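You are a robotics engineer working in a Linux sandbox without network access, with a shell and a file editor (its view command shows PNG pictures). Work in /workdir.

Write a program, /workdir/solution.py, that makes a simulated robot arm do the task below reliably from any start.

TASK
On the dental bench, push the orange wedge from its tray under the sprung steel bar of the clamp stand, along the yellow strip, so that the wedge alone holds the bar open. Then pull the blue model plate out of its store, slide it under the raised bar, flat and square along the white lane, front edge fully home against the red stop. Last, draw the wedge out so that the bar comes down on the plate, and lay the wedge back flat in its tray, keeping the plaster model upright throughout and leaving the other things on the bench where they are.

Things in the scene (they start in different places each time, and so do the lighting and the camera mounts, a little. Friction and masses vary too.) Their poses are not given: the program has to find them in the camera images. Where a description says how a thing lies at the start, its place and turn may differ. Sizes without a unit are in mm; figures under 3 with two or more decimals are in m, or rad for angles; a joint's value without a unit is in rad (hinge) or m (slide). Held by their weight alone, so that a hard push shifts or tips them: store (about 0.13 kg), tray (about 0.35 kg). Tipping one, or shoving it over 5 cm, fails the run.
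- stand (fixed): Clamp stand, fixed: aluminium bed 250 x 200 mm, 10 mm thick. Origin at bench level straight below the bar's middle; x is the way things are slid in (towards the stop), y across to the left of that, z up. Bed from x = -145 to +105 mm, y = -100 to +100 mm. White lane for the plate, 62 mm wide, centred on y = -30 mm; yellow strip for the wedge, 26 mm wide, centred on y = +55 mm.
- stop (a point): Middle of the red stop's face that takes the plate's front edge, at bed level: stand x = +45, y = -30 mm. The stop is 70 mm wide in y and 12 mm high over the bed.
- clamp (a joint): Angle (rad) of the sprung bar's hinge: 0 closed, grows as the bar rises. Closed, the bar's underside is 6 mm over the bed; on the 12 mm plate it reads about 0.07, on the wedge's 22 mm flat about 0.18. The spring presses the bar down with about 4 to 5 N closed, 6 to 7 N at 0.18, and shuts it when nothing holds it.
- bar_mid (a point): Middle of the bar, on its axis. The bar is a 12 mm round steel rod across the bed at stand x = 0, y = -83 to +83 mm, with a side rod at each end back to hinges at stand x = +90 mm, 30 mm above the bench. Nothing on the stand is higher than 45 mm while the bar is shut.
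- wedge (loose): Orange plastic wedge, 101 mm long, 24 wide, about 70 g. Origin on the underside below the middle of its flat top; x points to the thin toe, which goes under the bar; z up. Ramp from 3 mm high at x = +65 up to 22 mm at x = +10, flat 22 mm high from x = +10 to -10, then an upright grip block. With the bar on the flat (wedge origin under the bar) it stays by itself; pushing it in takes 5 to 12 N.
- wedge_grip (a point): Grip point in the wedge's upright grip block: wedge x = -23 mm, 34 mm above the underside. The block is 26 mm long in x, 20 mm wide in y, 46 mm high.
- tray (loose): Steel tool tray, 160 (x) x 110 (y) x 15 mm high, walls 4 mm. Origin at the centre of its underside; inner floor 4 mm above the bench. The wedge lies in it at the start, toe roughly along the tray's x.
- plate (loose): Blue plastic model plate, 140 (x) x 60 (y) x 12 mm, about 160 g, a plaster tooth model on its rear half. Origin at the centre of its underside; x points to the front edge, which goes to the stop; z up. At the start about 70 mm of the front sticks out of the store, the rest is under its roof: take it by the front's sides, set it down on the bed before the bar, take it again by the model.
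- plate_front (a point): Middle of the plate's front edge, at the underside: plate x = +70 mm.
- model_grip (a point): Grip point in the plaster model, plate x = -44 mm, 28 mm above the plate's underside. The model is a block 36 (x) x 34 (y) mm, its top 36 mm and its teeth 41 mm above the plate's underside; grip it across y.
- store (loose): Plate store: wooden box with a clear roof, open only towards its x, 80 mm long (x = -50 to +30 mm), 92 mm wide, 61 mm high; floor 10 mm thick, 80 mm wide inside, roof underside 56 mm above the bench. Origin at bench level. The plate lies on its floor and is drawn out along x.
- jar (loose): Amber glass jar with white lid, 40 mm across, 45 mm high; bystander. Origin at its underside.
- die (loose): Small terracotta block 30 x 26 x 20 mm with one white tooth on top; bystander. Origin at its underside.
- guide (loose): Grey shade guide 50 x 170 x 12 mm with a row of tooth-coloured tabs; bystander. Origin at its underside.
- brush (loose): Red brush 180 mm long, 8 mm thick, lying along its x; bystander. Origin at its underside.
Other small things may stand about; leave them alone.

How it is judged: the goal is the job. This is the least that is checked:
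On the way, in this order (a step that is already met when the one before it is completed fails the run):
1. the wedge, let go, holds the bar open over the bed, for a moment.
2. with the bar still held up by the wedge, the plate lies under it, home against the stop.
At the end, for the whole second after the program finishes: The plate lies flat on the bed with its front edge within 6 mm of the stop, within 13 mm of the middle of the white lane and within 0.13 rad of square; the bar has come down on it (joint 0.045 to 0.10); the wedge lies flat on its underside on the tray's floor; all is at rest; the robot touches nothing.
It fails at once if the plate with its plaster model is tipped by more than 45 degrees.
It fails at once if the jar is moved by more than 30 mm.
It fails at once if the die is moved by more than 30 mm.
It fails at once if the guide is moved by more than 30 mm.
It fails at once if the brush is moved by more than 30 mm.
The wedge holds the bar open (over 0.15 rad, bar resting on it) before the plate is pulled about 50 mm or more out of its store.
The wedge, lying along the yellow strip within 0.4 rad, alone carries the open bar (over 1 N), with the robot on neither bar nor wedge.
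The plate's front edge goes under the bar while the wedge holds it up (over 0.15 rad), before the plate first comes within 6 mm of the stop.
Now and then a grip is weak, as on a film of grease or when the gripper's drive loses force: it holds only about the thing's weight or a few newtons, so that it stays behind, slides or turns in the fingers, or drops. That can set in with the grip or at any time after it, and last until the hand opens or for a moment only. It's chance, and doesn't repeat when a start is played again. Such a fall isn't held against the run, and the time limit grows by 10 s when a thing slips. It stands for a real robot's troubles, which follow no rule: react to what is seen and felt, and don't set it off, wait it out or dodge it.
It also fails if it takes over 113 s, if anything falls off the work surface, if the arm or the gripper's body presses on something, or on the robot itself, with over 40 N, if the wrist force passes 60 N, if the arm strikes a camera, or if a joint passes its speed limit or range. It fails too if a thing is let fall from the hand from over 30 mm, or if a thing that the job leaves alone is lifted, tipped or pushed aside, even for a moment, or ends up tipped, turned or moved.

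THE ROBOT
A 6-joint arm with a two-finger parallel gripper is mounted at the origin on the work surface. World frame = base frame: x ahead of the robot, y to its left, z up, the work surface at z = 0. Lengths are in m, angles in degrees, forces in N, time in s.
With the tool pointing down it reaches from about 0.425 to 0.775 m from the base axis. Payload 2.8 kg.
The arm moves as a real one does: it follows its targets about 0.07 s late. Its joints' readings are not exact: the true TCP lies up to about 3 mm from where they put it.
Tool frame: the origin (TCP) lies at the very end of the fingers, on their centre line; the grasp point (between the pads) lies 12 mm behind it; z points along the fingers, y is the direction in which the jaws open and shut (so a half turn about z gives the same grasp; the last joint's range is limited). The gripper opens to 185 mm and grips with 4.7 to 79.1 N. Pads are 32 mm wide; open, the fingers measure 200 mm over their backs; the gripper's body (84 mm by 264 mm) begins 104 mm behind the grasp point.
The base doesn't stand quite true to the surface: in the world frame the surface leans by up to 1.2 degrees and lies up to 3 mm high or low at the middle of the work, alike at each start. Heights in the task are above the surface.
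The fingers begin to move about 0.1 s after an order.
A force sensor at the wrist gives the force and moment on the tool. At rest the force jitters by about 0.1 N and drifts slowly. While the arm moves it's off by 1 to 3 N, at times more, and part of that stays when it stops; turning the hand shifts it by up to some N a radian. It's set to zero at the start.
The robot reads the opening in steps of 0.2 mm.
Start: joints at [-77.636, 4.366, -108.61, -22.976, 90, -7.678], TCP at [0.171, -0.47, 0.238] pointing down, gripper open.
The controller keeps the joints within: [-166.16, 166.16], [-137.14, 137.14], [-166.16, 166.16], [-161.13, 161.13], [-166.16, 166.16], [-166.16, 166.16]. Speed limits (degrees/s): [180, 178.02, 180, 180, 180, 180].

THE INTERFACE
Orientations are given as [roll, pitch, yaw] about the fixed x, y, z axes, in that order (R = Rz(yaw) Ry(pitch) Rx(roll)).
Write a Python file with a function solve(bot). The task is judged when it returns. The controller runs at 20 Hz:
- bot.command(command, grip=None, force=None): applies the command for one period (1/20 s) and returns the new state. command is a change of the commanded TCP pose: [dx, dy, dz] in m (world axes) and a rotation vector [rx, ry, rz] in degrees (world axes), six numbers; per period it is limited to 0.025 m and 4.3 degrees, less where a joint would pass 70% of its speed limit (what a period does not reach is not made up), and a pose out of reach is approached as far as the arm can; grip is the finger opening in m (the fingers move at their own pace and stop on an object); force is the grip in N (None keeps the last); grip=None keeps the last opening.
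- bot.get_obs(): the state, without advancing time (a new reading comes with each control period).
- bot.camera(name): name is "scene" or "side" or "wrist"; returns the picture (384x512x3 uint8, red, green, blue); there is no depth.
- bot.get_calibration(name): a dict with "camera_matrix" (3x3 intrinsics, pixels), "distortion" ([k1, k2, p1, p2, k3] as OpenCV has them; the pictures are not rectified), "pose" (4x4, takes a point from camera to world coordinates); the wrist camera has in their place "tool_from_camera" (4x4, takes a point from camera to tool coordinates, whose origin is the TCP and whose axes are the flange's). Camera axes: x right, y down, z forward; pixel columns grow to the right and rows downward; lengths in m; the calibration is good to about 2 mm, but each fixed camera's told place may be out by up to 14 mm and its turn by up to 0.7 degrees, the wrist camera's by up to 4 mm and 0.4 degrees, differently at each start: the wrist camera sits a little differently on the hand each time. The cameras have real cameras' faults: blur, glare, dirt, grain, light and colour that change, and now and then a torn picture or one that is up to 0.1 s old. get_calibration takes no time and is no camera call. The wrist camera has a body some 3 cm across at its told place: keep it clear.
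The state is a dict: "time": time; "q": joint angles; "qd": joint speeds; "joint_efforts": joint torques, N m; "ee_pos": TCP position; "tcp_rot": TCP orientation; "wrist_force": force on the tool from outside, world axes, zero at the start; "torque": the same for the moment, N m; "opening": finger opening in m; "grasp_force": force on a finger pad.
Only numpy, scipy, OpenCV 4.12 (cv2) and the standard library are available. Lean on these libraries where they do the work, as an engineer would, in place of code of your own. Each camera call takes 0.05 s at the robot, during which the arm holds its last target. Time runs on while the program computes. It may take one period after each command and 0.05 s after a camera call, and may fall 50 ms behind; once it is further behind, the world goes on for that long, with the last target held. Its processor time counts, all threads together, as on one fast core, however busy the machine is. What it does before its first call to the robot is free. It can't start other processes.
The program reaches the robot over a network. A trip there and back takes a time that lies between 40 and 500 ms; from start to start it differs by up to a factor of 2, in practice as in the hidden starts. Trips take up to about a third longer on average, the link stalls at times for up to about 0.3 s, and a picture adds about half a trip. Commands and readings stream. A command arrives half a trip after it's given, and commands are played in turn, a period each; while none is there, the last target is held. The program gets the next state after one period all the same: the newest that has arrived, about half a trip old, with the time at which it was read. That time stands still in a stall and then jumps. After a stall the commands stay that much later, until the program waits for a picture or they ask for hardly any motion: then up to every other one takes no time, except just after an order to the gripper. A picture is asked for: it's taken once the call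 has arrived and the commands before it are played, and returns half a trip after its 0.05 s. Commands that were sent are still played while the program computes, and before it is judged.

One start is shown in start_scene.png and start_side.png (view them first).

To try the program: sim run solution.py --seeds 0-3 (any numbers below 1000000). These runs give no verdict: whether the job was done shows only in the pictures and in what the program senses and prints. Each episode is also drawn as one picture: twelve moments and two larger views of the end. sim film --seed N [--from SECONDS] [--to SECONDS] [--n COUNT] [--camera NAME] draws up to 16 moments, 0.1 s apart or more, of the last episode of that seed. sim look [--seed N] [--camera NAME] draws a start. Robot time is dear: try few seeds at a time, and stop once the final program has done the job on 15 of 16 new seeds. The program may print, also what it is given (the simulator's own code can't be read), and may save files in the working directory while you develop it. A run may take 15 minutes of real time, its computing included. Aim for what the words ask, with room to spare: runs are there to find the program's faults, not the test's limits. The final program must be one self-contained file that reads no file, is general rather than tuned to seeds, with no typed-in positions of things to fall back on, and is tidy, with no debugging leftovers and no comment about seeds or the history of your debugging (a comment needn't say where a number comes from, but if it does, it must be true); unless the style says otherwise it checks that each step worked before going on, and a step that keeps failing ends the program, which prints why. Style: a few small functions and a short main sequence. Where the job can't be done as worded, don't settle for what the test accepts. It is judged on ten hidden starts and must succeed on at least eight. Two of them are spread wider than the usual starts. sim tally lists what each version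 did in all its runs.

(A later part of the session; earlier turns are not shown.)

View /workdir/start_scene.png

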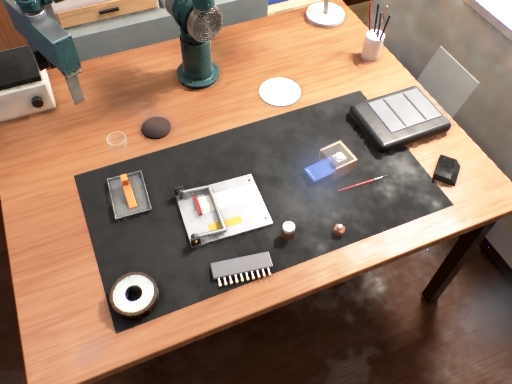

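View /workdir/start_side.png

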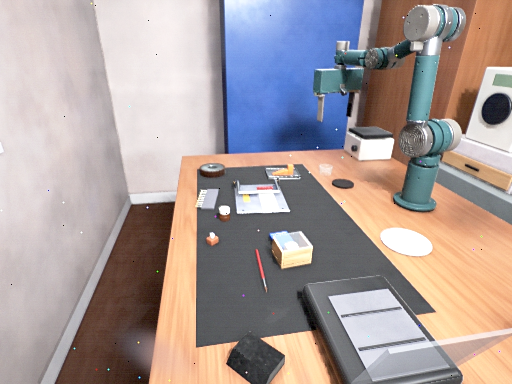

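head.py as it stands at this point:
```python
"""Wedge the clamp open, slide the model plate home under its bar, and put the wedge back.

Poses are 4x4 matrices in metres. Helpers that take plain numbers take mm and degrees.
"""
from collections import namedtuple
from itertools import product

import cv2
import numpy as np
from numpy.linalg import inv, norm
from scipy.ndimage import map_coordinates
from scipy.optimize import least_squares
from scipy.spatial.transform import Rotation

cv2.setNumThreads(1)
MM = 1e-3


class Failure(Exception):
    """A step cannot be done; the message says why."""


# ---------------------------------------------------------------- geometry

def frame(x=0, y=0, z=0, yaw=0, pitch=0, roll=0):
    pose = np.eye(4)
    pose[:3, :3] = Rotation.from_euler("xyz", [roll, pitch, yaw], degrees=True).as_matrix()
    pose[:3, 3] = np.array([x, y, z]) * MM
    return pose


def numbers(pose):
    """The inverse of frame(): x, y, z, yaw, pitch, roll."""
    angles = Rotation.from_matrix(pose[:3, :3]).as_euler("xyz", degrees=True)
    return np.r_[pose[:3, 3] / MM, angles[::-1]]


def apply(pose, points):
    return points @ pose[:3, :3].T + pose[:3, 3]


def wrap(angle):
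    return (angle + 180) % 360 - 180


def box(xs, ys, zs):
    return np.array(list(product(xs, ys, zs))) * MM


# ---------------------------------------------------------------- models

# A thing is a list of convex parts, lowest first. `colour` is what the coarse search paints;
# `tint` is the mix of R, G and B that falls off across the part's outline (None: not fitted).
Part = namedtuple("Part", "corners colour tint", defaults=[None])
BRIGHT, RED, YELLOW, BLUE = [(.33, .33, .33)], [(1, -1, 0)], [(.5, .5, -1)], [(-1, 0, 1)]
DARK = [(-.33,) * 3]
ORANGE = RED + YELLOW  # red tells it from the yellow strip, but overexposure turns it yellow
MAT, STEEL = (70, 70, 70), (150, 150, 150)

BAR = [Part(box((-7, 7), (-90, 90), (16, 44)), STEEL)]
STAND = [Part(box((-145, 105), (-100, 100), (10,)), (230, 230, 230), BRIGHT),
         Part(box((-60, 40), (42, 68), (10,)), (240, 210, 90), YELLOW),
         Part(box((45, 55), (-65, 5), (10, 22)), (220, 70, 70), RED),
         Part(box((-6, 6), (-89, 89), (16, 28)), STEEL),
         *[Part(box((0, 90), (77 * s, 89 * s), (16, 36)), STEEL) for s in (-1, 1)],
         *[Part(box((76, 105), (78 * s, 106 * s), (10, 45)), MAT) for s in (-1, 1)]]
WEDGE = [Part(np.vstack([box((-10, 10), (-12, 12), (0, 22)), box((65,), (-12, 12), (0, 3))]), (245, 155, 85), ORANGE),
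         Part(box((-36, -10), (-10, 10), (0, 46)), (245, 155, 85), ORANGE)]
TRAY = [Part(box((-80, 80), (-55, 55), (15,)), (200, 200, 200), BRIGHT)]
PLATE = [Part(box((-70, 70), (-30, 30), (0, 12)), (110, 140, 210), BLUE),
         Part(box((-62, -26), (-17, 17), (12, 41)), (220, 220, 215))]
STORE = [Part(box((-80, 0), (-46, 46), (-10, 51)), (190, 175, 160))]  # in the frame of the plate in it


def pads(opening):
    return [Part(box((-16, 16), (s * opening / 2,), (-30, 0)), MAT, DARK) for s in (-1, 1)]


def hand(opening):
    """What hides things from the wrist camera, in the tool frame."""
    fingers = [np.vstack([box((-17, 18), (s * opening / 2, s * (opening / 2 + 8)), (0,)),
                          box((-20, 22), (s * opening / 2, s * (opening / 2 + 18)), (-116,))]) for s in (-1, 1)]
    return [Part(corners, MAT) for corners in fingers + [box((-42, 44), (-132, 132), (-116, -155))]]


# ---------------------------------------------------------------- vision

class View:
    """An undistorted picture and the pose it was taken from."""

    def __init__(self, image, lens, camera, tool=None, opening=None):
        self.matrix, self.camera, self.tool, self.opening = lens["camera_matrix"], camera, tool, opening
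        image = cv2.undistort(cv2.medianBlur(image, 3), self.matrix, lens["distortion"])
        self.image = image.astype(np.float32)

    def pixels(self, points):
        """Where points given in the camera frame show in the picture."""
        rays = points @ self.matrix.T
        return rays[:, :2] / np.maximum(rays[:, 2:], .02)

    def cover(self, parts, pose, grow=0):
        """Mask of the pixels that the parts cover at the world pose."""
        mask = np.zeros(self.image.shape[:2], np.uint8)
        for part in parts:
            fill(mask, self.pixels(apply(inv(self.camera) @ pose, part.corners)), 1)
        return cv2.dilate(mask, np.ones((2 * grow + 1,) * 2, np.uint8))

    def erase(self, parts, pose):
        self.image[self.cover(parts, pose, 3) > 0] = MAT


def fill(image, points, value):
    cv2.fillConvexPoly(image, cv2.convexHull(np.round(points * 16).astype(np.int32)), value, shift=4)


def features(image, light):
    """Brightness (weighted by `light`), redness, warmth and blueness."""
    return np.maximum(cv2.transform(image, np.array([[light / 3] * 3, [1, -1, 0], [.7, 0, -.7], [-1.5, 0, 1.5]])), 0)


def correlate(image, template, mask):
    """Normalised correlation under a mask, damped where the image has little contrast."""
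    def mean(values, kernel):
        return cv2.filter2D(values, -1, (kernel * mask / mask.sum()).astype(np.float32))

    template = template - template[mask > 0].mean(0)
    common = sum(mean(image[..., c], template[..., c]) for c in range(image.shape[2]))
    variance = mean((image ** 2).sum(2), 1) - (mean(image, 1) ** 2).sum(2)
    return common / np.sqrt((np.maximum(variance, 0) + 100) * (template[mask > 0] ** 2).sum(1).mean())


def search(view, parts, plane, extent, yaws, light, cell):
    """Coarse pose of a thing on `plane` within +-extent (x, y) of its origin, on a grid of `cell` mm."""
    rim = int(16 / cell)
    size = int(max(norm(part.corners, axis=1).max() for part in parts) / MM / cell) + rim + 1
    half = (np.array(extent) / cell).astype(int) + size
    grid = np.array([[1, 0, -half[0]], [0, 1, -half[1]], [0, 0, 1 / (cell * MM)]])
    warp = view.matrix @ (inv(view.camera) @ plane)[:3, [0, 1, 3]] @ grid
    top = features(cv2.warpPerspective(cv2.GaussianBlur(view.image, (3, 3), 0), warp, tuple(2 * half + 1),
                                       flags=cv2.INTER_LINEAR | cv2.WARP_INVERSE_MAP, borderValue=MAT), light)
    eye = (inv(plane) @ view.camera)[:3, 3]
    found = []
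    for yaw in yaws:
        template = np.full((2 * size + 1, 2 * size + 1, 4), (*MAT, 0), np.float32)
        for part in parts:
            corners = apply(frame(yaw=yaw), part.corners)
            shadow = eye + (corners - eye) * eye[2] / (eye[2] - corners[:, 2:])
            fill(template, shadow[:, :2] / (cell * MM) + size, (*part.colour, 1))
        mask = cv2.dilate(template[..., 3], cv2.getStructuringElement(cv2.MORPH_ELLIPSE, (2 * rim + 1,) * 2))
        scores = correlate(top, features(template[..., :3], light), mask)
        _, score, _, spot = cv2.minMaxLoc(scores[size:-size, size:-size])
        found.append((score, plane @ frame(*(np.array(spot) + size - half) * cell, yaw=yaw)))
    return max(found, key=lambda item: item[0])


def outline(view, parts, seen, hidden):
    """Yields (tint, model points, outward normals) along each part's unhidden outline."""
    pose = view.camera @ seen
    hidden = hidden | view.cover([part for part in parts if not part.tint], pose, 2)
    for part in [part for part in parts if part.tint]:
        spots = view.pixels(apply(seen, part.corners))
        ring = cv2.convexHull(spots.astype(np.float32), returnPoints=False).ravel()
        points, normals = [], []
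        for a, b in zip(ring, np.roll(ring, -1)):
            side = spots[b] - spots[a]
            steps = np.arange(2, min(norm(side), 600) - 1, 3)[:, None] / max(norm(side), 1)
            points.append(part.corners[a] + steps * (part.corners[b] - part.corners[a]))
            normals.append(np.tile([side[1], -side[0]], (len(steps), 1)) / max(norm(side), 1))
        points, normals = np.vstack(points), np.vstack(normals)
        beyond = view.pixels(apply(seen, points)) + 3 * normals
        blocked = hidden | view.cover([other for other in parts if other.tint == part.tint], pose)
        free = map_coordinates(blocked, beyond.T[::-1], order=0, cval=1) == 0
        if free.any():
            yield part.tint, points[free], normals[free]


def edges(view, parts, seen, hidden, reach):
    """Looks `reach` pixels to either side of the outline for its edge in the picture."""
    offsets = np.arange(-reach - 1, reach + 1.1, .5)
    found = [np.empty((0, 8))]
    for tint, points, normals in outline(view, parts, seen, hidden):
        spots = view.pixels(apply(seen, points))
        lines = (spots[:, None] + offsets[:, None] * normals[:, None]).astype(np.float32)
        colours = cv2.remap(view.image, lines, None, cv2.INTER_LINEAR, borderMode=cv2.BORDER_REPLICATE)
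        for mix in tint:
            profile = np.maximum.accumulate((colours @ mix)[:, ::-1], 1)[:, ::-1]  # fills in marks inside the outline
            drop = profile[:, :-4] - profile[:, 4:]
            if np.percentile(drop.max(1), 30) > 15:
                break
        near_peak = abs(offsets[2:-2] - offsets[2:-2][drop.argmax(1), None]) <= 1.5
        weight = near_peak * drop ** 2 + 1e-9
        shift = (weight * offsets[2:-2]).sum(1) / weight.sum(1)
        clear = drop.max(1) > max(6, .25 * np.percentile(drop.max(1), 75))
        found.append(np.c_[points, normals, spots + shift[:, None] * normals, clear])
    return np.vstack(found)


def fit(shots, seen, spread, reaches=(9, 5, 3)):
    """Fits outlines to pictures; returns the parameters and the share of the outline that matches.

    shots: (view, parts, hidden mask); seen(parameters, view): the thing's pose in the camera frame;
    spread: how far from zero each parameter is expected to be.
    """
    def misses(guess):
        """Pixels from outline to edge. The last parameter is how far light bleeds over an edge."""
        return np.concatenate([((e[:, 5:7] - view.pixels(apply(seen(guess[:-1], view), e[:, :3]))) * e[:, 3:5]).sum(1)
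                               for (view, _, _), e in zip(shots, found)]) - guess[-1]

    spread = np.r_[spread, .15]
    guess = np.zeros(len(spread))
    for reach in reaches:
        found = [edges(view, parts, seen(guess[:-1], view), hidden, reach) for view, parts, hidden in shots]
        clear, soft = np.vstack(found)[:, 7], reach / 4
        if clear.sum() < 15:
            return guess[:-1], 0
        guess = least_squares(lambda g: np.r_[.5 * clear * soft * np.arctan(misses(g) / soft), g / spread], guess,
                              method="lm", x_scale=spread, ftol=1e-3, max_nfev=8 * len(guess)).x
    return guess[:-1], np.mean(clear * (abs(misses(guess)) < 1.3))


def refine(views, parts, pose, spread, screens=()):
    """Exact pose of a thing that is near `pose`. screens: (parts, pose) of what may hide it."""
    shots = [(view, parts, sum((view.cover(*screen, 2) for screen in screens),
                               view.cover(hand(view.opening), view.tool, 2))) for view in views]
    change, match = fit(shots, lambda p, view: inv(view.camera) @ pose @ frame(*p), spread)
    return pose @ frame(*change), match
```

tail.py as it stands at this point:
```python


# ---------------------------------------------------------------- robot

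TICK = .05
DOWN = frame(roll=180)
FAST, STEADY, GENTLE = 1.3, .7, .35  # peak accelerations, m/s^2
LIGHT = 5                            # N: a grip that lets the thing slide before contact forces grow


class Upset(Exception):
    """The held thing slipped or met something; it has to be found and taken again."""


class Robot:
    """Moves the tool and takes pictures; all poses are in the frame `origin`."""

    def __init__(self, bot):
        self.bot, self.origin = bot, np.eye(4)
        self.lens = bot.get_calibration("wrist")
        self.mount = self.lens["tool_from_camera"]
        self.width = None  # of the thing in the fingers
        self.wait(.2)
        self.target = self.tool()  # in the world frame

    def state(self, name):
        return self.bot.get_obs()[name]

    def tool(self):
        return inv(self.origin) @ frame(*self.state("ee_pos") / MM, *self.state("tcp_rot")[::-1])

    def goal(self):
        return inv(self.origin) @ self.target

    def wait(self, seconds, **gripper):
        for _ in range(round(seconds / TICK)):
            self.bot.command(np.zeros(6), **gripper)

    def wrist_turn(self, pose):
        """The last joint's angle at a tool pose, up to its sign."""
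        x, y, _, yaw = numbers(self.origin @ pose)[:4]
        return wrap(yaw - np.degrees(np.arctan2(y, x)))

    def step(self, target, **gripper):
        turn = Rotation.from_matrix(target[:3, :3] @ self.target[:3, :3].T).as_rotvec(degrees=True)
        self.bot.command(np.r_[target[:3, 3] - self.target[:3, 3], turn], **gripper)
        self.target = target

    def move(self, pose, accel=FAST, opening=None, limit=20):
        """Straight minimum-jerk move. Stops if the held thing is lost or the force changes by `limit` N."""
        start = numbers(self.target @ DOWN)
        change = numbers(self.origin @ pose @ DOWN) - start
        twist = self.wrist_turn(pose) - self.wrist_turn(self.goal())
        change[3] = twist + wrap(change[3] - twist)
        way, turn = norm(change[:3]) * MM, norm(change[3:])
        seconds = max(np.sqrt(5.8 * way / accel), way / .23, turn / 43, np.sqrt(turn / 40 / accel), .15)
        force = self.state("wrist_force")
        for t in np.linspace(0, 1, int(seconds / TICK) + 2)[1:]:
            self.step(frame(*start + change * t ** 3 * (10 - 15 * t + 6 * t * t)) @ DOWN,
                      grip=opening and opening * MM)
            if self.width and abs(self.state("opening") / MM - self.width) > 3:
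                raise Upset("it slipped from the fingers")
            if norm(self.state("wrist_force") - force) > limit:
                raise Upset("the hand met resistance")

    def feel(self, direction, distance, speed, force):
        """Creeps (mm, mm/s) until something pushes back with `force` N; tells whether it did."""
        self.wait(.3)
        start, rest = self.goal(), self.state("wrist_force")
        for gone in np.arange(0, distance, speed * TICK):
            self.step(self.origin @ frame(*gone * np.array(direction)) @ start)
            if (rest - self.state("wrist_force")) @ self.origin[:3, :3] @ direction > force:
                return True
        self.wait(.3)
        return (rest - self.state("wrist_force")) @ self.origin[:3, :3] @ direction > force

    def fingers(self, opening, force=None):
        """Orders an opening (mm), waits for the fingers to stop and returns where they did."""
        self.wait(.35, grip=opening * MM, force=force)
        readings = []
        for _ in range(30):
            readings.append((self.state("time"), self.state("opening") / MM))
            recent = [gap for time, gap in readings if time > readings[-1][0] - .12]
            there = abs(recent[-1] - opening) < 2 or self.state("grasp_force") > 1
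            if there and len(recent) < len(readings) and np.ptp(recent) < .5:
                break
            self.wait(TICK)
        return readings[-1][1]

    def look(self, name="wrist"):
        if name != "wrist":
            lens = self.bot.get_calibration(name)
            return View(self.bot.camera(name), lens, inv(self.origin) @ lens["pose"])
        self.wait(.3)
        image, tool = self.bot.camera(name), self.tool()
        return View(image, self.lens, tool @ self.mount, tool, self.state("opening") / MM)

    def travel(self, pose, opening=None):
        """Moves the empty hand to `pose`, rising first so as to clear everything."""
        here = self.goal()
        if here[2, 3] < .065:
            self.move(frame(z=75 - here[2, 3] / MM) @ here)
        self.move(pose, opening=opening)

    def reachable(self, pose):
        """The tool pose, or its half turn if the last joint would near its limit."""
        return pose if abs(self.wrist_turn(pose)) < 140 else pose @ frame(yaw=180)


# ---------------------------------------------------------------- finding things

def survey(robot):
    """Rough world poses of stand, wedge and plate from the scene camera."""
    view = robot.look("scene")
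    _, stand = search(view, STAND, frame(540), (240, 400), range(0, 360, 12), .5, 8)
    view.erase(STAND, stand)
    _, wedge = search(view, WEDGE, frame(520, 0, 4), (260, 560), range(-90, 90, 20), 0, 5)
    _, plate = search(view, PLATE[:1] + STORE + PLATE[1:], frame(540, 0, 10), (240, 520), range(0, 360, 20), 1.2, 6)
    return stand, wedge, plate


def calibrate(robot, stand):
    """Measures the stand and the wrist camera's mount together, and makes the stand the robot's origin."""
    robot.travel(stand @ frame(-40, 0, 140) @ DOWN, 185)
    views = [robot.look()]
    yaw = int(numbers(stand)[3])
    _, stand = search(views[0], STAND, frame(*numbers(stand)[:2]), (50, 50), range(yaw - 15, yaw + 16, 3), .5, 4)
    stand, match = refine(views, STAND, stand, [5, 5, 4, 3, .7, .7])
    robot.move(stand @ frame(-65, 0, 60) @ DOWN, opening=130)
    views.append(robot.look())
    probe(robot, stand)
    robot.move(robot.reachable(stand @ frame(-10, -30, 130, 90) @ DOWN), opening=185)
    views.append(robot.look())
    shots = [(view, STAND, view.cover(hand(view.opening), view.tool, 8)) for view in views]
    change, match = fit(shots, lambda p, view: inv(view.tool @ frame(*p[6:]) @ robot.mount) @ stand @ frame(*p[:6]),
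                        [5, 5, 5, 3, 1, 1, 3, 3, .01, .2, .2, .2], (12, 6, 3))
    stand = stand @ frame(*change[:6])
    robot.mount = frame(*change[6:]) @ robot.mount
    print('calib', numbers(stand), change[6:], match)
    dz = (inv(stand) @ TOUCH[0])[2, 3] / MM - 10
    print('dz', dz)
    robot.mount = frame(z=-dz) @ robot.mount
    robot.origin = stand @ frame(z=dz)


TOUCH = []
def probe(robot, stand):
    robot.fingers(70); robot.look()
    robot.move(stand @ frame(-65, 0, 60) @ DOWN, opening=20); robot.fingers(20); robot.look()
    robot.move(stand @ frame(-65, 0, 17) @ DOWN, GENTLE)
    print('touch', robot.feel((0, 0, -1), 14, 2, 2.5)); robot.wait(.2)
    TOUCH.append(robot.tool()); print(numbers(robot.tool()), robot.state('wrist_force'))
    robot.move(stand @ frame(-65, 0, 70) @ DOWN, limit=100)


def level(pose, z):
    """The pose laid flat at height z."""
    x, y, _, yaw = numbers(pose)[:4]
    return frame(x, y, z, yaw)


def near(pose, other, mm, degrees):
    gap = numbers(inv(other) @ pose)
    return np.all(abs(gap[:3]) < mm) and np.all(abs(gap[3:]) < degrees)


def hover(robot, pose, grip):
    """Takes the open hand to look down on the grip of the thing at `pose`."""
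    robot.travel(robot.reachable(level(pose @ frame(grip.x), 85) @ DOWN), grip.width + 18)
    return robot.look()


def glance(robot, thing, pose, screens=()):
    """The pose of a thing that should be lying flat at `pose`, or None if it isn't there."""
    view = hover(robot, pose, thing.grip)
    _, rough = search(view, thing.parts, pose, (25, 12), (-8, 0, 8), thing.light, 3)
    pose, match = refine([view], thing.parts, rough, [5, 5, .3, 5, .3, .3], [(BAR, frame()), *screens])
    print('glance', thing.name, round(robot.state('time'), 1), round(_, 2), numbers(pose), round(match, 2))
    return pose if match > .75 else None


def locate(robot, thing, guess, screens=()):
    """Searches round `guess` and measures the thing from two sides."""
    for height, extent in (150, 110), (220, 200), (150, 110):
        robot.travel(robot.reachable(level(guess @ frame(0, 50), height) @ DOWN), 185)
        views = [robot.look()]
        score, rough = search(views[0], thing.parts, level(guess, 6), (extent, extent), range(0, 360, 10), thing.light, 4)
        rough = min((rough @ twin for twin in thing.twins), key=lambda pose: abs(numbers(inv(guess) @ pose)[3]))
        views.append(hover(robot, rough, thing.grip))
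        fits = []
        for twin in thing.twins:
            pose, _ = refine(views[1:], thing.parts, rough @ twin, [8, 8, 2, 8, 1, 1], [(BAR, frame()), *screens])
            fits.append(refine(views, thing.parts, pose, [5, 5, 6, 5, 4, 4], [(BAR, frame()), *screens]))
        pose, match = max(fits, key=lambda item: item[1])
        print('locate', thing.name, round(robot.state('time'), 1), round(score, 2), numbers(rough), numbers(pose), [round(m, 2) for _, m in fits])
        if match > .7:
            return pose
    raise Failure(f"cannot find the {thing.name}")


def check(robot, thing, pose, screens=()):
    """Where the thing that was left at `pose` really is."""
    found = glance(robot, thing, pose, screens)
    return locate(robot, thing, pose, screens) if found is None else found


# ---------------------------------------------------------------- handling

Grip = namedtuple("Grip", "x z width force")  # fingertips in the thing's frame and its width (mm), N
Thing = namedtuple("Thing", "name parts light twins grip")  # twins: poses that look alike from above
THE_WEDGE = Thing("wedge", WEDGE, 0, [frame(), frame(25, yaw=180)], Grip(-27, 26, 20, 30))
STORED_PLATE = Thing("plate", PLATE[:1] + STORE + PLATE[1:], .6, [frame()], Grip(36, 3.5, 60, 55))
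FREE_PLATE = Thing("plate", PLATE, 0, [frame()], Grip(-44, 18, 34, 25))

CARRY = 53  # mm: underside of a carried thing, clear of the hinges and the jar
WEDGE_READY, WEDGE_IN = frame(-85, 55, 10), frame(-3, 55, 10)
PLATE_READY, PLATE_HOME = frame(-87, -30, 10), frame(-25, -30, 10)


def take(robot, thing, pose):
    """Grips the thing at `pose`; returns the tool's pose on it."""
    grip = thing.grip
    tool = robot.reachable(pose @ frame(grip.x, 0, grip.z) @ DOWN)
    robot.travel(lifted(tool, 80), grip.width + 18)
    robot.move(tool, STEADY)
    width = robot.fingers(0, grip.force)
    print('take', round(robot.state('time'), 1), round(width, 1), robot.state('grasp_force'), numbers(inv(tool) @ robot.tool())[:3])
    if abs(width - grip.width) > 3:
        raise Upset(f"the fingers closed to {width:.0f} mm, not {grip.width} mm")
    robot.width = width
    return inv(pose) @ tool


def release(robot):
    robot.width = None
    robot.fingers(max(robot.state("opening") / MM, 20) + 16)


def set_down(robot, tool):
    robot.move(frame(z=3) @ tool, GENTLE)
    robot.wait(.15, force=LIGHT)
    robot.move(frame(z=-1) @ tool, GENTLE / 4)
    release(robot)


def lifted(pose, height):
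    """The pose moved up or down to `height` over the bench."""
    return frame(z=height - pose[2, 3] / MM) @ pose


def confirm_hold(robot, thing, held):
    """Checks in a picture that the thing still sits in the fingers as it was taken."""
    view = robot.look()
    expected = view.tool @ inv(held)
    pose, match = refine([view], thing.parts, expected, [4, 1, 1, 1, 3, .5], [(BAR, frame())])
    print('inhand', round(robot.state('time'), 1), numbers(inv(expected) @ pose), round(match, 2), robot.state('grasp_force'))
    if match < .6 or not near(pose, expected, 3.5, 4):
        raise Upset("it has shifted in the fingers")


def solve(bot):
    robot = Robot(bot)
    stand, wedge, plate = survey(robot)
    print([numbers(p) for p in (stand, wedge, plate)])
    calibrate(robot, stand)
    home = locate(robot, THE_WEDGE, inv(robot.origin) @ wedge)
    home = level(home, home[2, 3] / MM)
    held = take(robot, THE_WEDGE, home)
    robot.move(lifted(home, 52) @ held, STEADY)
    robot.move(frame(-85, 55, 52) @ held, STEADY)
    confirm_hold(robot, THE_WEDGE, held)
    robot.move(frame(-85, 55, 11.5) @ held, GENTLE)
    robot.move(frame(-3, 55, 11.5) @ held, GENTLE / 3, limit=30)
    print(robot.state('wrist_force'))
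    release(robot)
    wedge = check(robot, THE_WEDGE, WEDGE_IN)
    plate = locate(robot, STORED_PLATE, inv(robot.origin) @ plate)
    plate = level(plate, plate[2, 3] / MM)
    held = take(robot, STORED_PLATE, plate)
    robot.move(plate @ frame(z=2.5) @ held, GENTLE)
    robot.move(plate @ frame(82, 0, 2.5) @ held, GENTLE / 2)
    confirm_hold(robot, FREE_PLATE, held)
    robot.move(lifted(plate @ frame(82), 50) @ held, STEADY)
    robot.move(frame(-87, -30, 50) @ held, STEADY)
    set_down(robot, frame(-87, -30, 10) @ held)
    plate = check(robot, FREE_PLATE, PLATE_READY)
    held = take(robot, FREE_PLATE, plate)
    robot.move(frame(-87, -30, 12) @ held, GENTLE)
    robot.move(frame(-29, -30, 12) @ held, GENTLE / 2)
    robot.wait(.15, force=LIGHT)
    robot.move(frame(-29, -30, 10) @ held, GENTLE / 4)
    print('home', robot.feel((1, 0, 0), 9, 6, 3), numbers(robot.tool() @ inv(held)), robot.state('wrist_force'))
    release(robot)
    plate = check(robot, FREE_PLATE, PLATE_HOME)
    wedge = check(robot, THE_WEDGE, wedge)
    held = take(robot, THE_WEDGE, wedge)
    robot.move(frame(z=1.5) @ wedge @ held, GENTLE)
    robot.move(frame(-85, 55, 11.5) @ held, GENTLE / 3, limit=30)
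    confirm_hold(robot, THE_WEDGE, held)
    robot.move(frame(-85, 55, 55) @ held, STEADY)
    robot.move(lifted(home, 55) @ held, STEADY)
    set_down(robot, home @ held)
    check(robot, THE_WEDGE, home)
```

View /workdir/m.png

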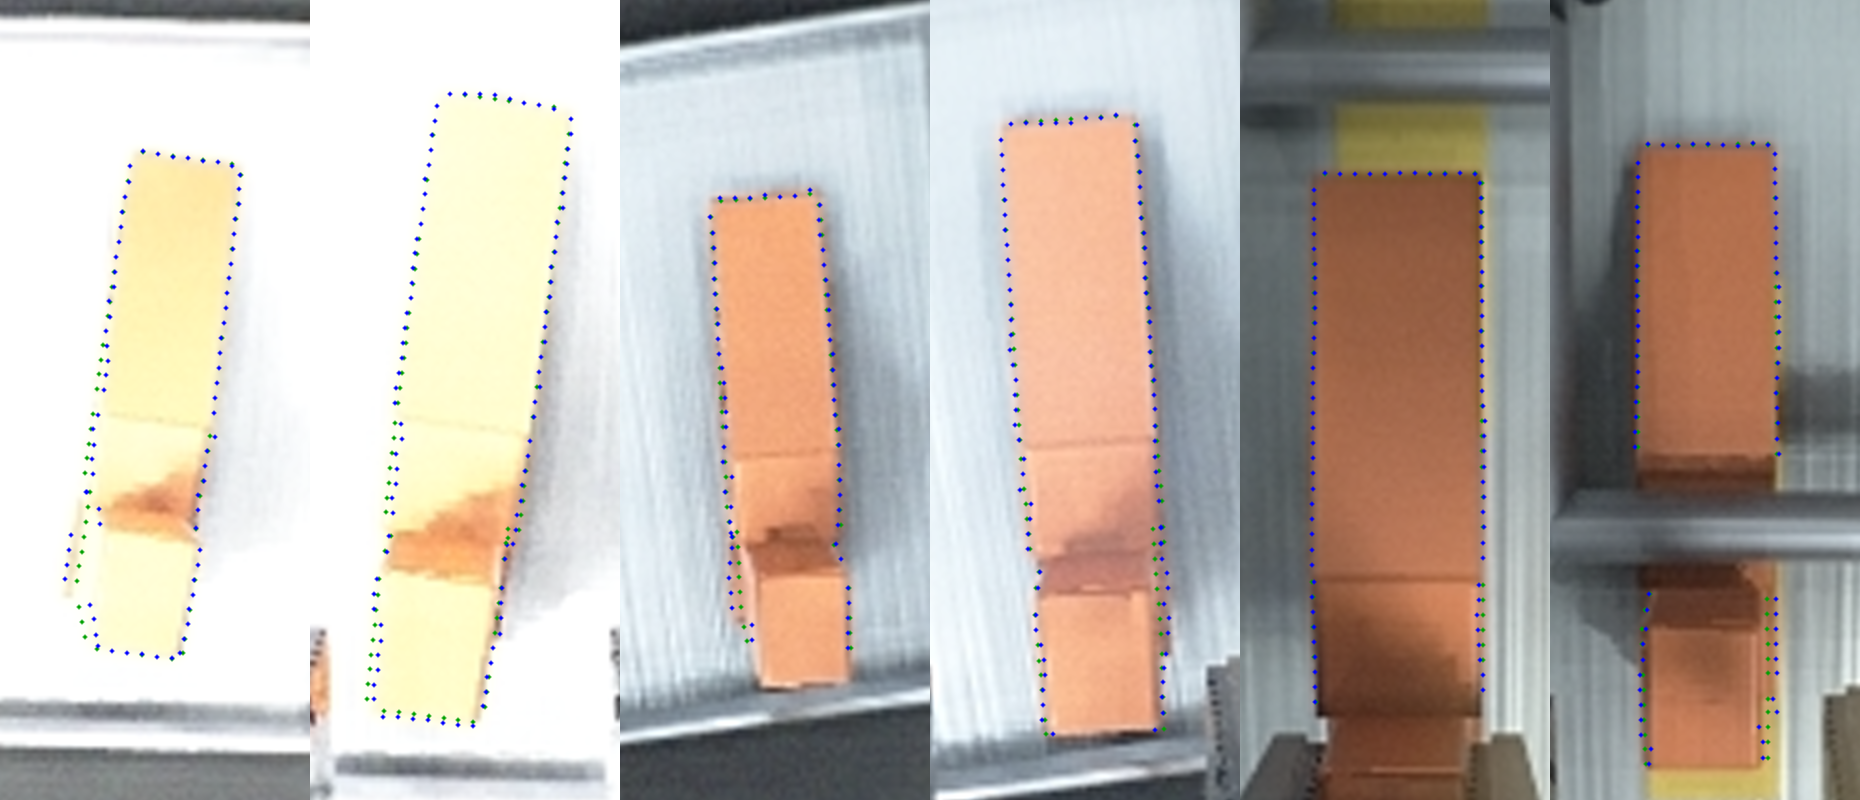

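```bash
cd /workdir; cat > t8.py <<'E'
exec(open('head.py').read())
import pickle,sys
L=pickle.load(open(f'd/run_2261093.pkl','rb')); V=[View(*a) for a in L['views']]; out=[]
for n in (6,7,9):
    v=V[n]; hid=v.cover(hand(v.opening),v.tool,2)|v.cover(BAR,frame(),2); im=v.image[:,:,::-1].copy(); im[hid>0,1]+=70; out.append(im)
    print(v.pixels(apply(inv(v.camera)@v.tool,hand(v.opening)[2].corners)).round())
cv2.imwrite('m.png',np.hstack(out))
E
python3 t8.py
```

View /workdir/m.png

```text
[[-108.  441.]
 [-273.  587.]
 [ 568.  441.]
 [ 708.  586.]
 [-182.  234.]
 [-444.  303.]
 [ 631.  235.]
 [ 853.  304.]]
[[-108.  441.]
 [-273.  587.]
 [ 568.  441.]
 [ 708.  586.]
 [-182.  234.]
 [-444.  303.]
 [ 631.  235.]
 [ 853.  304.]]
[[-108.  441.]
 [-273.  587.]
 [ 568.  441.]
 [ 708.  586.]
 [-182.  234.]
 [-444.  303.]
 [ 631.  235.]
 [ 853.  304.]]
[ WARN:0@0.409] global loadsave.cpp:1063 imwrite_ Unsupported depth image for selected encoder is fallbacked to CV_8U.
```

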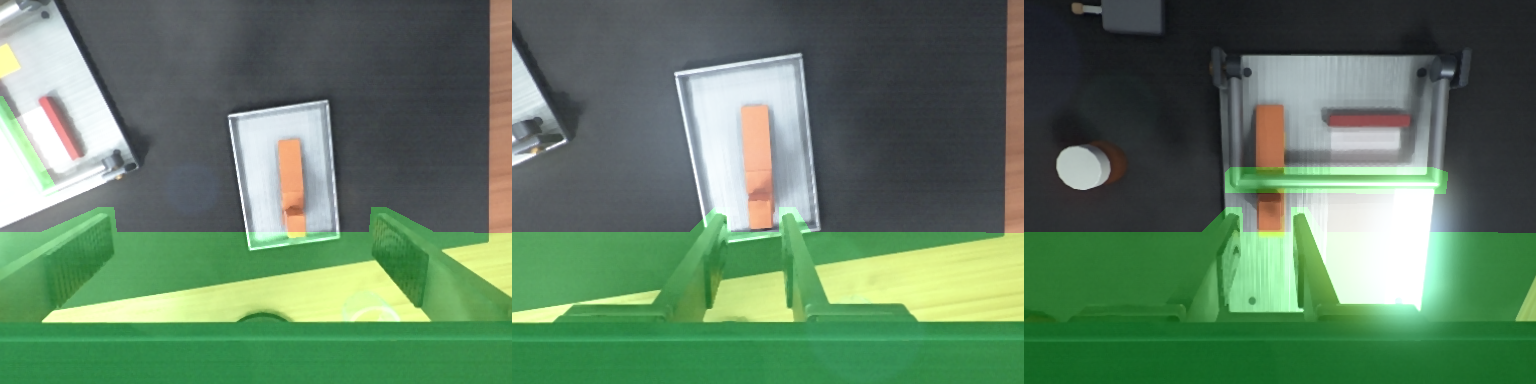

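```bash
cd /workdir; python3 - <<'E'
s=open('head.py').read()
a=s.index("# ---------------------------------------------------------------- models"); b=s.index("# ---------------------------------------------------------------- vision")
s=s[:a]+'''# ---------------------------------------------------------------- models

# A shape is a list of convex parts, lowest first. `colour` is what the coarse search paints.
# `tint` lists mixes of R, G and B that fall off across the part's outline; without one the part only hides others.
Part = namedtuple("Part", "corners colour tint", defaults=[None])
BRIGHT, DARK = [(.33, .33, .33)], [(-.33, -.33, -.33)]
RED, YELLOW, BLUE = [(1, -1, 0)], [(.5, .5, -1)], [(-1, 0, 1)]
ORANGE = RED + YELLOW  # red tells the wedge from the strip, but overexposure turns it yellow
MAT, STEEL, PLASTIC = (70, 70, 70), (150, 150, 150), (245, 155, 85)

BAR = [Part(box((-7, 7), (-90, 90), (16, 44)), STEEL)]  # open or shut
STAND = [Part(box((-145, 105), (-100, 100), (10,)), (230, 230, 230), BRIGHT),
         Part(box((-60, 40), (42, 68), (10,)), (240, 210, 90), YELLOW),
         Part(box((45, 55), (-65, 5), (10, 22)), (220, 70, 70), RED),
         Part(box((-6, 6), (-89, 89), (16, 28)), STEEL),
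         *[Part(box((0, 90), (77 * s, 89 * s), (16, 36)), STEEL) for s in (-1, 1)],
         *[Part(box((76, 105), (78 * s, 106 * s), (10, 45)), MAT) for s in (-1, 1)]]
WEDGE = [Part(box((-36, -10), (-12, 12), (0, 3)), PLASTIC, ORANGE),
         Part(np.vstack([box((-10, 10), (-12, 12), (0, 22)), box((65,), (-12, 12), (0, 3))]), PLASTIC, ORANGE),
         Part(box((-36, -10), (-10, 10), (0, 46)), PLASTIC, ORANGE)]
PLATE = [Part(box((-70, 70), (-30, 30), (0, 12)), (110, 140, 210), BLUE),
         Part(box((-62, -26), (-17, 17), (12, 41)), (220, 220, 215))]
STORE = [Part(box((-80, 0), (-46, 46), (-10, 51)), (190, 175, 160))]  # in the frame of the plate in it

Grip = namedtuple("Grip", "x z width force")  # where the fingertips go on the thing, its width there, N
# light: weight of brightness in the search; turn: how far from a guess it may be turned;
# twins: poses that the search may take for one another
Thing = namedtuple("Thing", "name parts length light turn twins grip")
SLID = [frame(x) for x in range(-30, 31, 10)]
THE_WEDGE = Thing("wedge", WEDGE, 65, 0, 90, [frame(), frame(20, yaw=180), frame(32, yaw=180)], Grip(-27, 26, 20, 30))
FREE_PLATE = Thing("plate", PLATE, 70, 0, 60, SLID, Grip(-44, 18, 34, 25))
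STORED_PLATE = Thing("plate", PLATE[:1] + STORE + PLATE[1:], 70, 1, 180, SLID, Grip(36, 3.5, 60, 55))


def pads(opening):
    """The pads' end and rear edges as the wrist camera sees them (offsets measured on the robot)."""
    parts = []
    for s in (-1, 1):
        face, back = s * opening / 2, s * (opening / 2 + 8)
        parts += [Part(box((-14, 18), (face,), (-3.2, -33)), MAT, DARK),
                  Part(box((16, 28), (face + 2 * s, back), (-8, -43)), MAT),
                  Part(box((-18, 28), (face, back), (-28, -43)), MAT)]
    return parts


def hand(opening):
    """What hides things from the wrist camera, in the tool frame."""
    fingers = [np.vstack([box((-17, 19), (s * opening / 2, s * (opening / 2 + 8)), (0,)),
                          box((-20, 22), (s * opening / 2, s * (opening / 2 + 18)), (-116,))]) for s in (-1, 1)]
    return [Part(corners, MAT) for corners in fingers + [box((-42, 44), (-132, 132), (-152, -160))]]


'''+s[b:]
s=s.replace('''class Failure(Exception):
    """A step cannot be done; the message says why."""
''','''class Failure(Exception):
    """The job cannot be finished; the message says why."""


class Upset(Failure):
    """A thing slipped or the hand met something; the step can be tried again."""
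''')
s=s.replace('''def wrap(angle):''','''def level(pose, z=None):
    """The pose laid flat, at its own height or at z."""
    x, y, height, yaw = numbers(pose)[:4]
    return frame(x, y, height if z is None else z, yaw)


def near(pose, other, mm, degrees):
    gap = abs(numbers(inv(other) @ pose))
    return np.all(gap[:3] < mm) and np.all(gap[3:] < degrees)


def wrap(angle):''')
open('head.py','w').write(s)

s=open('tail.py').read()
a=s.index("# ---------------------------------------------------------------- finding things")
s=s[:a]
s=s.replace('''class Upset(Exception):
    """The held thing slipped or met something; it has to be found and taken again."""


''','')
s=s.replace('''        self.width = None  # of the thing in the fingers
''','''        self.held = np.eye(4)  # the tool's pose on the thing last taken
        self.width = None      # of the thing in the fingers
''')
s=s.replace("or the force changes by `limit` N","or the force passes `limit` N").replace("limit=20","limit=25")
s=s.replace('''        force = self.state("wrist_force")
        for t''','''        limit = max(limit, norm(self.state("wrist_force")) + 8)
        for t''').replace('''norm(self.state("wrist_force") - force) > limit''','''norm(self.state("wrist_force")) > limit''')
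s=s.replace('''    def feel(''','''    def carry(self, pose, accel, limit=25):
        """Moves the held thing to `pose`."""
        self.move(pose @ self.held, accel, limit=limit)

    def feel(''')
s+='''# ---------------------------------------------------------------- finding things

def spot(robot, thing, stand, z):
    """Rough pose of a thing that is off the stand, from the scene camera."""
    view = robot.look("scene")
    view.erase(STAND, stand)
    yaws = range(-thing.turn, thing.turn, 20)
    return search(view, thing.parts, inv(robot.origin) @ frame(530, 0, z), (250, 540), yaws, thing.light, 5.5)[1]


def find_stand(robot):
    """Finds the stand with the scene camera, then from above; returns its pose and the wrist's view."""
    for _ in range(3):
        _, rough = search(robot.look("scene"), STAND, frame(540), (240, 400), range(0, 360, 12), .5, 8)
        robot.travel(robot.reachable(rough @ frame(-40, 0, 140) @ DOWN), 185)
        view = robot.look()
        _, rough = search(view, STAND, rough, (50, 50), range(-15, 16, 3), .5, 4)
        stand, match = refine([view], STAND, rough, [5, 5, 4, 3, .7, .7])
        print('stand', numbers(stand), match)
        if match > .6:
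            return stand, view
    raise Failure("cannot find the stand")


def find_camera(robot, stand):
    """Corrects the wrist camera's place from how the fingertips show against the bed; returns the view."""
    for turn in 0, 20, -20, 0:
        robot.move(robot.reachable(stand @ frame(-65, 0, 60, turn) @ DOWN), opening=130)
        view = robot.look()
        shots = [(view, pads(view.opening), view.cover([], frame()))]
        shift, match = fit(shots, lambda p, _: inv(robot.mount) @ frame(*p), [4, 4, 4])
        print('pads', shift, match)
        if match > .75 and norm(shift) < 9:
            robot.mount = frame(*-shift) @ robot.mount
            return view
    raise Failure("cannot see the fingertips")


def calibrate(robot):
    """Measures the stand and the camera's turn from three views, and makes the stand the robot's origin."""
    stand, first = find_stand(robot)
    views = [first, find_camera(robot, stand)]
    robot.move(robot.reachable(stand @ frame(-10, -30, 130, 80) @ DOWN), opening=185)
    views.append(robot.look())
    shots = [(view, STAND, view.cover(hand(view.opening), view.tool, 8)) for view in views]
    change, match = fit(shots, lambda p, view: inv(view.tool @ frame(*p[6:]) @ robot.mount) @ stand @ frame(*p[:6]),
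                        [5, 5, 5, 3, 1, 1, .7, .7, .01, .2, .2, .2], (12, 6, 3))
    print('calib', round(robot.state('time'), 1), numbers(stand @ frame(*change[:6])), change[6:], match)
    if match < .6:
        raise Failure("the views of the stand do not agree")
    robot.mount = frame(*change[6:]) @ robot.mount
    robot.origin = stand @ frame(*change[:6])


def hover(robot, thing, pose):
    """Looks down on the grip of the thing at `pose`, with the hand ready to take it."""
    robot.travel(robot.reachable(level(pose @ frame(thing.grip.x), 85) @ DOWN), thing.grip.width + 18)
    return robot.look()


def locate(robot, thing, guess, screens=()):
    """Searches round `guess` and measures the thing from two sides."""
    screens = [(BAR, frame()), *screens]
    for side, height, extent in (70, 150, 110), (-70, 230, 220), (-70, 150, 110):
        robot.travel(robot.reachable(level(guess @ frame(0, side), height) @ DOWN), 185)
        views = [robot.look()]
        score, rough = search(views[0], thing.parts, level(guess, 6), (extent, extent),
                          range(-thing.turn, thing.turn, 10), thing.light, 4)
        views.append(hover(robot, thing, rough))
        fits = []
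        for twin in thing.twins:
            pose, _ = refine(views[1:], thing.parts, rough @ twin, [8, 8, 1, 8, .5, .5], screens)
            fits.append(refine(views, thing.parts, pose, [5, 5, 6, 5, 5, 5], screens))
        pose, match = max(fits, key=lambda item: item[1])
        flat, flat_match = refine(views, thing.parts, level(pose), [5, 5, 4, 5, .3, .3], screens)
        print('locate', thing.name, round(robot.state('time'), 1), round(score, 2), numbers(rough)[[0,1,3]], numbers(pose), np.array([m for _, m in fits]), numbers(flat)[:4], round(flat_match, 2))
        if max(match, flat_match) > .7:
            return level(flat) if flat_match > match - .07 else pose
    raise Failure(f"cannot find the {thing.name}")


def check(robot, thing, pose, screens=()):
    """Where the thing that should be lying flat at `pose` really is."""
    view = hover(robot, thing, pose)
    _, rough = search(view, thing.parts, pose, (25, 12), (-8, 0, 8), thing.light, 3)
    found, match = refine([view], thing.parts, rough, [5, 5, .3, 5, .2, .2], [(BAR, frame()), *screens])
    print('check', thing.name, round(robot.state('time'), 1), round(_, 2), numbers(found), round(match, 2))
    return level(found) if match > .8 else locate(robot, thing, pose, screens)


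# ---------------------------------------------------------------- handling

CARRY = 53  # mm: underside of a carried thing, clear of the hinges and the jar
WEDGE_READY, WEDGE_IN = frame(-85, 55, 10), frame(-3, 55, 10)
PLATE_READY, PLATE_HOME = frame(-87, -30, 10), frame(-25, -30, 10)


def take(robot, thing, pose):
    grip = thing.grip
    tool = robot.reachable(pose @ frame(grip.x, 0, grip.z) @ DOWN)
    robot.held = inv(pose) @ tool
    robot.travel(frame(z=80 - tool[2, 3] / MM) @ tool, grip.width + 18)
    robot.move(tool, STEADY)
    width = robot.fingers(0, grip.force)
    print('take', round(robot.state('time'), 1), round(width, 1), round(robot.state('grasp_force'), 1), numbers(inv(tool) @ robot.tool())[:3])
    if abs(width - grip.width) > 3:
        raise Upset(f"the fingers closed to {width:.0f} mm, not {grip.width} mm")
    robot.width = width


def lower(robot, thing, pose):
    """Rests the held thing at `pose`, easing the grip so that an error in height only slides it in the fingers."""
    robot.wait(TICK, force=.4 * thing.grip.force)
    robot.carry(frame(z=3) @ pose, GENTLE)
    robot.wait(.15, force=LIGHT)
    robot.carry(frame(z=-1) @ pose, GENTLE / 4)


def release(robot, thing):
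    robot.width = None
    robot.fingers(max(robot.state("opening") / MM, thing.grip.width) + 16)


def abandon(robot, thing):
    """After an upset, puts down whatever is still in the fingers; returns about where the thing is."""
    pose = robot.tool() @ inv(robot.held)
    robot.wait(.3, force=LIGHT)
    if robot.width and robot.state("opening") / MM > 10:
        robot.feel((0, 0, -1), pose[2, 3] / MM - 10, 25, 4)
    release(robot, thing)
    return pose


def confirm_hold(robot, parts):
    """Checks in a picture that the thing still sits in the fingers as it was taken."""
    for _ in range(2):
        view = robot.look()
        expected = view.tool @ inv(robot.held)
        pose, match = refine([view], parts, expected, [4, 1, 1, 1, 3, .5], [(BAR, frame())])
        print('inhand', round(robot.state('time'), 1), numbers(inv(expected) @ pose), round(match, 2), round(robot.state('grasp_force'), 1))
        if match > .75 and near(pose, expected, 3.5, 4):
            return
    raise Upset("it has shifted in the fingers")


def clear_of_bar(robot, thing, pose):
    """Draws the held thing back if its front lies under the bar; returns its pose."""
    nose = (pose @ frame(thing.length))[0, 3] / MM
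    if nose < -8 or not near(pose, frame(-35, 0, 10), (50, 80, 4), (50, 4, 4)):
        return pose
    robot.carry(frame(z=1.5) @ pose, GENTLE)
    pose = pose @ frame(-nose - 20, 0, 1.5)
    robot.carry(pose, GENTLE / 3, limit=35)
    confirm_hold(robot, thing.parts)
    return pose


def transfer(robot, pose, goal, height=CARRY):
    robot.carry(level(pose, height), STEADY)
    robot.carry(level(goal, height), STEADY)


def plate_height(start, goal, store):
    """How high the plate must be carried: over store and wedge only if its straight way would graze them."""
    def footprint(part, pose):
        return cv2.convexHull((apply(pose, part.corners)[:, :2] / MM).astype(np.float32))

    swept = Part(box((-76, 76), (-38, 38), (0,)), MAT)
    way = [frame(*step) for step in np.linspace(numbers(start), numbers(goal), 20)]
    grazes = any(cv2.intersectConvexConvex(footprint(swept, pose), footprint(*other))[0] > 0
                 for pose in way for other in [(STORE[0], store), (WEDGE[2], WEDGE_IN)])
    return 67 if grazes else CARRY


# ---------------------------------------------------------------- the job

def persist(robot, job, pose, act, done, thing_at, screens=()):
    """Repeats `act` on the thing, looking after each go, until it is `done`; returns its pose."""
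    for _ in range(6):
        thing = thing_at(pose)
        try:
            pose = check(robot, thing_at(goal := act(thing, pose)), goal, screens)
        except Upset as upset:
            print(f"{job}: {upset}", robot.state('time'))
            pose = abandon(robot, thing)
            pose = locate(robot, thing_at(pose)._replace(parts=thing.parts, light=0), pose, screens)
        if done(pose):
            return pose
    raise Failure(f"{job} keeps failing")


def prop_bar(robot, wedge):
    def act(thing, pose):
        take(robot, thing, pose)
        if near(pose, frame(-45, 55, 10), (55, 8, 4), 10):
            robot.carry(frame(pose[0, 3] / MM, 55, 11.5), GENTLE)
        else:
            transfer(robot, clear_of_bar(robot, thing, pose), WEDGE_READY)
            confirm_hold(robot, WEDGE)
            lower(robot, thing, WEDGE_READY)
            robot.wait(.15, force=thing.grip.force)
            robot.carry(frame(z=1) @ WEDGE_READY, GENTLE)
        robot.carry(frame(z=1) @ WEDGE_IN, GENTLE / 3, limit=35)
        release(robot, thing)
        return WEDGE_IN

    return persist(robot, "wedging the bar", wedge, act, lambda pose: near(pose, WEDGE_IN, 4.5, 6), lambda _: THE_WEDGE)


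def load_plate(robot, store):
    """`store` is the plate's pose as it lies in the store."""
    def in_store(pose, length):
        return near(pose, store, (length, 40, 30), 45)

    def thing_at(pose):
        return FREE_PLATE._replace(grip=STORED_PLATE.grip) if in_store(pose, 69) else FREE_PLATE

    def fetch(thing, pose):
        if in_store(pose, 80):
            pose = level(pose, store[2, 3] / MM + 2.5)
            robot.carry(pose, GENTLE)
            pose = pose @ frame(82 - numbers(inv(store) @ pose)[0])
            robot.carry(pose, GENTLE / 2)
            confirm_hold(robot, PLATE)
        else:
            pose = clear_of_bar(robot, thing, pose)
        transfer(robot, pose, PLATE_READY, plate_height(pose, PLATE_READY, store))
        lower(robot, thing, PLATE_READY)
        return PLATE_READY

    def push_home(thing, pose):
        short = frame(-4) @ PLATE_HOME
        robot.carry(frame(min(pose[0, 3], short[0, 3]) / MM, -30, 12), GENTLE)
        robot.carry(frame(z=2) @ short, GENTLE / 2)
        lower(robot, thing, short)
        felt = robot.feel((1, 0, 0), 9, 6, 3)
        print('home', felt, numbers(robot.tool() @ inv(robot.held))[:3], robot.state('wrist_force'))
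        return PLATE_HOME

    def act(thing, pose):
        take(robot, thing, pose)
        on_lane = thing is FREE_PLATE and near(pose, frame(-65, -30, 10), (48, 14, 4), 12)
        pose = (push_home if on_lane else fetch)(thing, pose)
        release(robot, thing)
        return pose

    persist(robot, "loading the plate", store, act, is_home, thing_at, [(STORE, store)])


def is_home(plate):
    return near(plate, PLATE_HOME, (2.5, 5, 4), 3)


def return_wedge(robot, wedge, place):
    def act(thing, pose):
        take(robot, thing, pose)
        transfer(robot, clear_of_bar(robot, thing, pose), place)
        lower(robot, thing, place)
        release(robot, thing)
        return place

    persist(robot, "returning the wedge", wedge, act, lambda pose: near(pose, place, 5, 5), lambda _: THE_WEDGE)


def solve(bot):
    robot = Robot(bot)
    try:
        calibrate(robot)
        in_tray = level(locate(robot, THE_WEDGE, spot(robot, THE_WEDGE, frame(), 4)))
        plate = spot(robot, STORED_PLATE, frame(), 10)
        wedge = prop_bar(robot, in_tray)
        load_plate(robot, level(locate(robot, STORED_PLATE, plate)))
        return_wedge(robot, check(robot, THE_WEDGE, wedge), in_tray)
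        if not is_home(check(robot, FREE_PLATE, PLATE_HOME)):
            raise Failure("the plate moved when the bar came down")
        print("done")
    except Failure as failure:
        print(f"stopped: {failure}")
'''
# take the scene picture before the arm is over the bench
s=s.replace('''def spot(robot, thing, stand, z):
    """Rough pose of a thing that is off the stand, from the scene camera."""
    view = robot.look("scene")
    view.erase(STAND, stand)
    yaws = range(-thing.turn, thing.turn, 20)
    return search(view, thing.parts, inv(robot.origin) @ frame(530, 0, z), (250, 540), yaws, thing.light, 5.5)[1]
''','''def survey(robot):
    """Rough poses of stand, wedge and plate from the scene camera."""
    view = robot.look("scene")
    _, stand = search(view, STAND, frame(540), (240, 400), range(0, 360, 12), .5, 8)
    view.erase(STAND, stand)
    _, wedge = search(view, WEDGE, frame(520, 0, 4), (260, 560), range(-90, 90, 20), 0, 5)
    view.erase([Part(box((-70, 100), (-60, 60), (0,)), STEEL)], wedge)
    _, plate = search(view, STORED_PLATE.parts, frame(540, 0, 10), (240, 520), range(0, 360, 20), 1.2, 6)
    return stand, wedge, plate
''')
s=s.replace('''def find_stand(robot):
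    """Finds the stand with the scene camera, then from above; returns its pose and the wrist's view."""
    for _ in range(3):
        _, rough = search(robot.look("scene"), STAND, frame(540), (240, 400), range(0, 360, 12), .5, 8)
        robot.travel(robot.reachable(rough @ frame(-40, 0, 140) @ DOWN), 185)
        view = robot.look()
        _, rough = search(view, STAND, rough, (50, 50), range(-15, 16, 3), .5, 4)
''','''def find_stand(robot, guess):
    """Measures the stand from above; returns its pose and the view."""
    for height, extent, yaws in (140, 50, range(-15, 16, 3)), (200, 120, range(0, 360, 5)):
        robot.travel(robot.reachable(guess @ frame(-40, 0, height) @ DOWN), 185)
        view = robot.look()
        _, rough = search(view, STAND, guess, (extent, extent), yaws, .5, 4)
''').replace("def calibrate(robot):","def calibrate(robot, guess):").replace("find_stand(robot)\n","find_stand(robot, guess)\n")
s=s.replace('''        calibrate(robot)
        in_tray = level(locate(robot, THE_WEDGE, spot(robot, THE_WEDGE, frame(), 4)))
        plate = spot(robot, STORED_PLATE, frame(), 10)
''','''        stand, wedge, plate = survey(robot)
        calibrate(robot, stand)
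        wedge, plate = inv(robot.origin) @ wedge, inv(robot.origin) @ plate
        in_tray = level(locate(robot, THE_WEDGE, wedge))
''')
open('tail.py','w').write(s)
E
cat head.py tail.py devwrap.py > dev.py; sim run dev.py --seeds 0-1
```

```text
seed 0: ran (67.48 s, 1.75 s of it while the program computed)
  peaks (forces smoothed over 0.04 s; joint_speed as a share of its limit): {'wrist_N': 9.7, 'joint_speed': 0.67}
  printed:
    stand [ 485.05  -78.9     3.47 -104.      0.18   -0.29] 1.0
    pads [-4.39  1.68 -1.26] 0.9512195121951219
    calib 8.0 [ 484.85  -83.89    2.75 -104.02    0.25   -0.65] [ 0.31  0.09 -0.   -0.01  0.04 -0.09] 0.973568281938326
    locate wedge 11.5 0.61 [346.84  83.14  84.02] [347.19  77.99   2.56  86.38  -1.37  -0.37] [0.8  0.66 0.51] [346.99  77.56   3.17  86.2 ] 0.77
    take 13.0 19.8 29.9 [ 0.2   0.66 -0.78]
    inhand 16.3 [ 0.79  0.61  0.25  0.44 -2.12 -0.03] 0.99 29.9
    check wedge 22.4 0.82 [-2.01 55.53 10.01  0.34 -0.    0.02] 0.91
    locate plate 26.5 0.7 [-300.22   96.06    4.02] [-297.45  101.32   10.26   -1.09   -1.28    1.4 ] [0.55 0.58 0.93 0.93 0.93 0.45 0.37] [-297.65  101.18   11.03   -1.12] 0.93
    take 28.3 59.5 54.9 [ 1.06 -0.49  0.02]
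    inhand 30.8 [-3.64 -0.56 -0.14  0.5  -0.49  0.03] 0.86 54.9
    inhand 31.5 [-3.64 -0.55 -0.14  0.46 -0.51  0.02] 0.86 54.9
    loading the plate: it has shifted in the fingers 31.4833
    locate plate 36.7 0.78 [-219.18   99.86   -1.12] [-227.74  100.66    0.74   -0.88    0.9     4.09] [0.7  0.92 0.91 0.9  0.9  0.66 0.61] [-216.35   99.93   -1.09   -0.93] 0.9
    take 38.3 33.8 25.0 [ 1.05 -0.21 -0.14]
    check plate 43.9 0.84 [-87.54 -28.85   9.98   0.25   0.01  -0.  ] 0.98
    take 45.4 34.0 24.9 [ 1.2 -0.6 -0.2]
    home True [-24.54 -28.64  10.64] [1.57 2.07 9.16]
    check plate 51.4 0.77 [-25.69 -27.98   9.97   0.22  -0.01   0.  ] 1.0
    check wedge 52.7 0.81 [-1.49 55.77 10.01  0.08 -0.01  0.02] 0.88
    take 54.0 19.8 30.0 [0.67 0.26 0.09]
    inhand 56.9 [-1.59  0.26 -0.01  0.07  0.01 -0.03] 0.95 30.0
    check wedge 63.2 0.58 [348.33  77.08   3.2   86.4   -0.02   0.01] 0.9
    check plate 66.0 0.78 [-25.5  -28.06   9.97   0.21  -0.01  -0.  ] 1.0
    done
    LOG d/run_2264131.pkl
seed 1: ran (61.37 s, 1.71 s of it while the program computed)
  peaks (forces smoothed over 0.04 s; joint_speed as a share of its limit): {'wrist_N': 10.44, 'joint_speed': 0.7}
  printed:
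    stand [545.61   0.39   0.71 -77.28   0.17  -0.29] 0.9969879518072289
    pads [-4.34 -1.95  0.06] 0.9512195121951219
    calib 8.3 [545.17  -4.83   1.67 -77.29  -0.01  -0.79] [ 0.11  0.02  0.   -0.03  0.12 -0.05] 0.9421579532814238
    locate wedge 11.6 0.82 [ 251.33 -198.21   67.29] [ 252.61 -198.46    3.55   71.25   -0.12    0.02] [0.91 0.78 0.79] [ 252.61 -198.52    3.41   71.25] 0.9
    take 13.1 19.8 30.0 [-0.35  0.21 -0.01]
    inhand 16.3 [ 0.75  0.33  0.01 -0.   -0.1  -0.03] 0.97 24.9
    check wedge 22.3 0.77 [-2.96 54.53  9.99  0.37  0.01  0.01] 0.82
    locate plate 25.7 0.81 [-251.07   96.87  -32.71] [-249.96   96.12   12.35  -30.04    0.37   -1.44] [0.59 0.61 1.   1.   1.   0.47 0.39] [-249.58   96.04   12.73  -29.93] 0.97
    take 27.4 59.5 55.0 [0.75 0.19 0.25]
    inhand 29.9 [-2.73 -0.06 -0.12  0.14  0.31 -0.  ] 1.0 55.0
    check plate 35.5 0.89 [-86.15 -28.51   9.99   0.24   0.01  -0.  ] 1.0
    take 37.0 33.8 25.0 [0.41 0.52 0.01]
    home True [-24.53 -29.81  10.1 ] [-0.6   4.78  2.79]
    check plate 42.8 0.81 [-25.25 -29.32   9.99   0.17   0.    -0.  ] 1.0
    check wedge 44.0 0.77 [-2.43 54.58  9.99  0.4   0.    0.02] 0.79
    locate wedge 47.0 0.68 [-2.96 54.53  0.37] [-3.29 55.03  5.77 -0.24 -2.88  0.86] [0.8  0.7  0.69] [-3.65 54.5   7.96  0.26] 0.76
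    take 48.4 19.8 29.9 [0.13 0.48 0.21]
    inhand 51.2 [ 0.97  0.31  0.35  0.32 -1.73  0.  ] 1.0 29.9
    check wedge 57.6 0.81 [ 252.52 -197.66    3.41   71.34    0.      0.01] 0.87
    check plate 59.9 0.82 [-25.17 -29.4    9.97   0.17   0.    -0.  ] 1.0
    done
    LOG d/run_2264047.pkl
seed 0 drawn, picture: /workdir/pics/film_10_0.png
seed 1 drawn, picture: /workdir/pics/film_10_1.png
2 run
```

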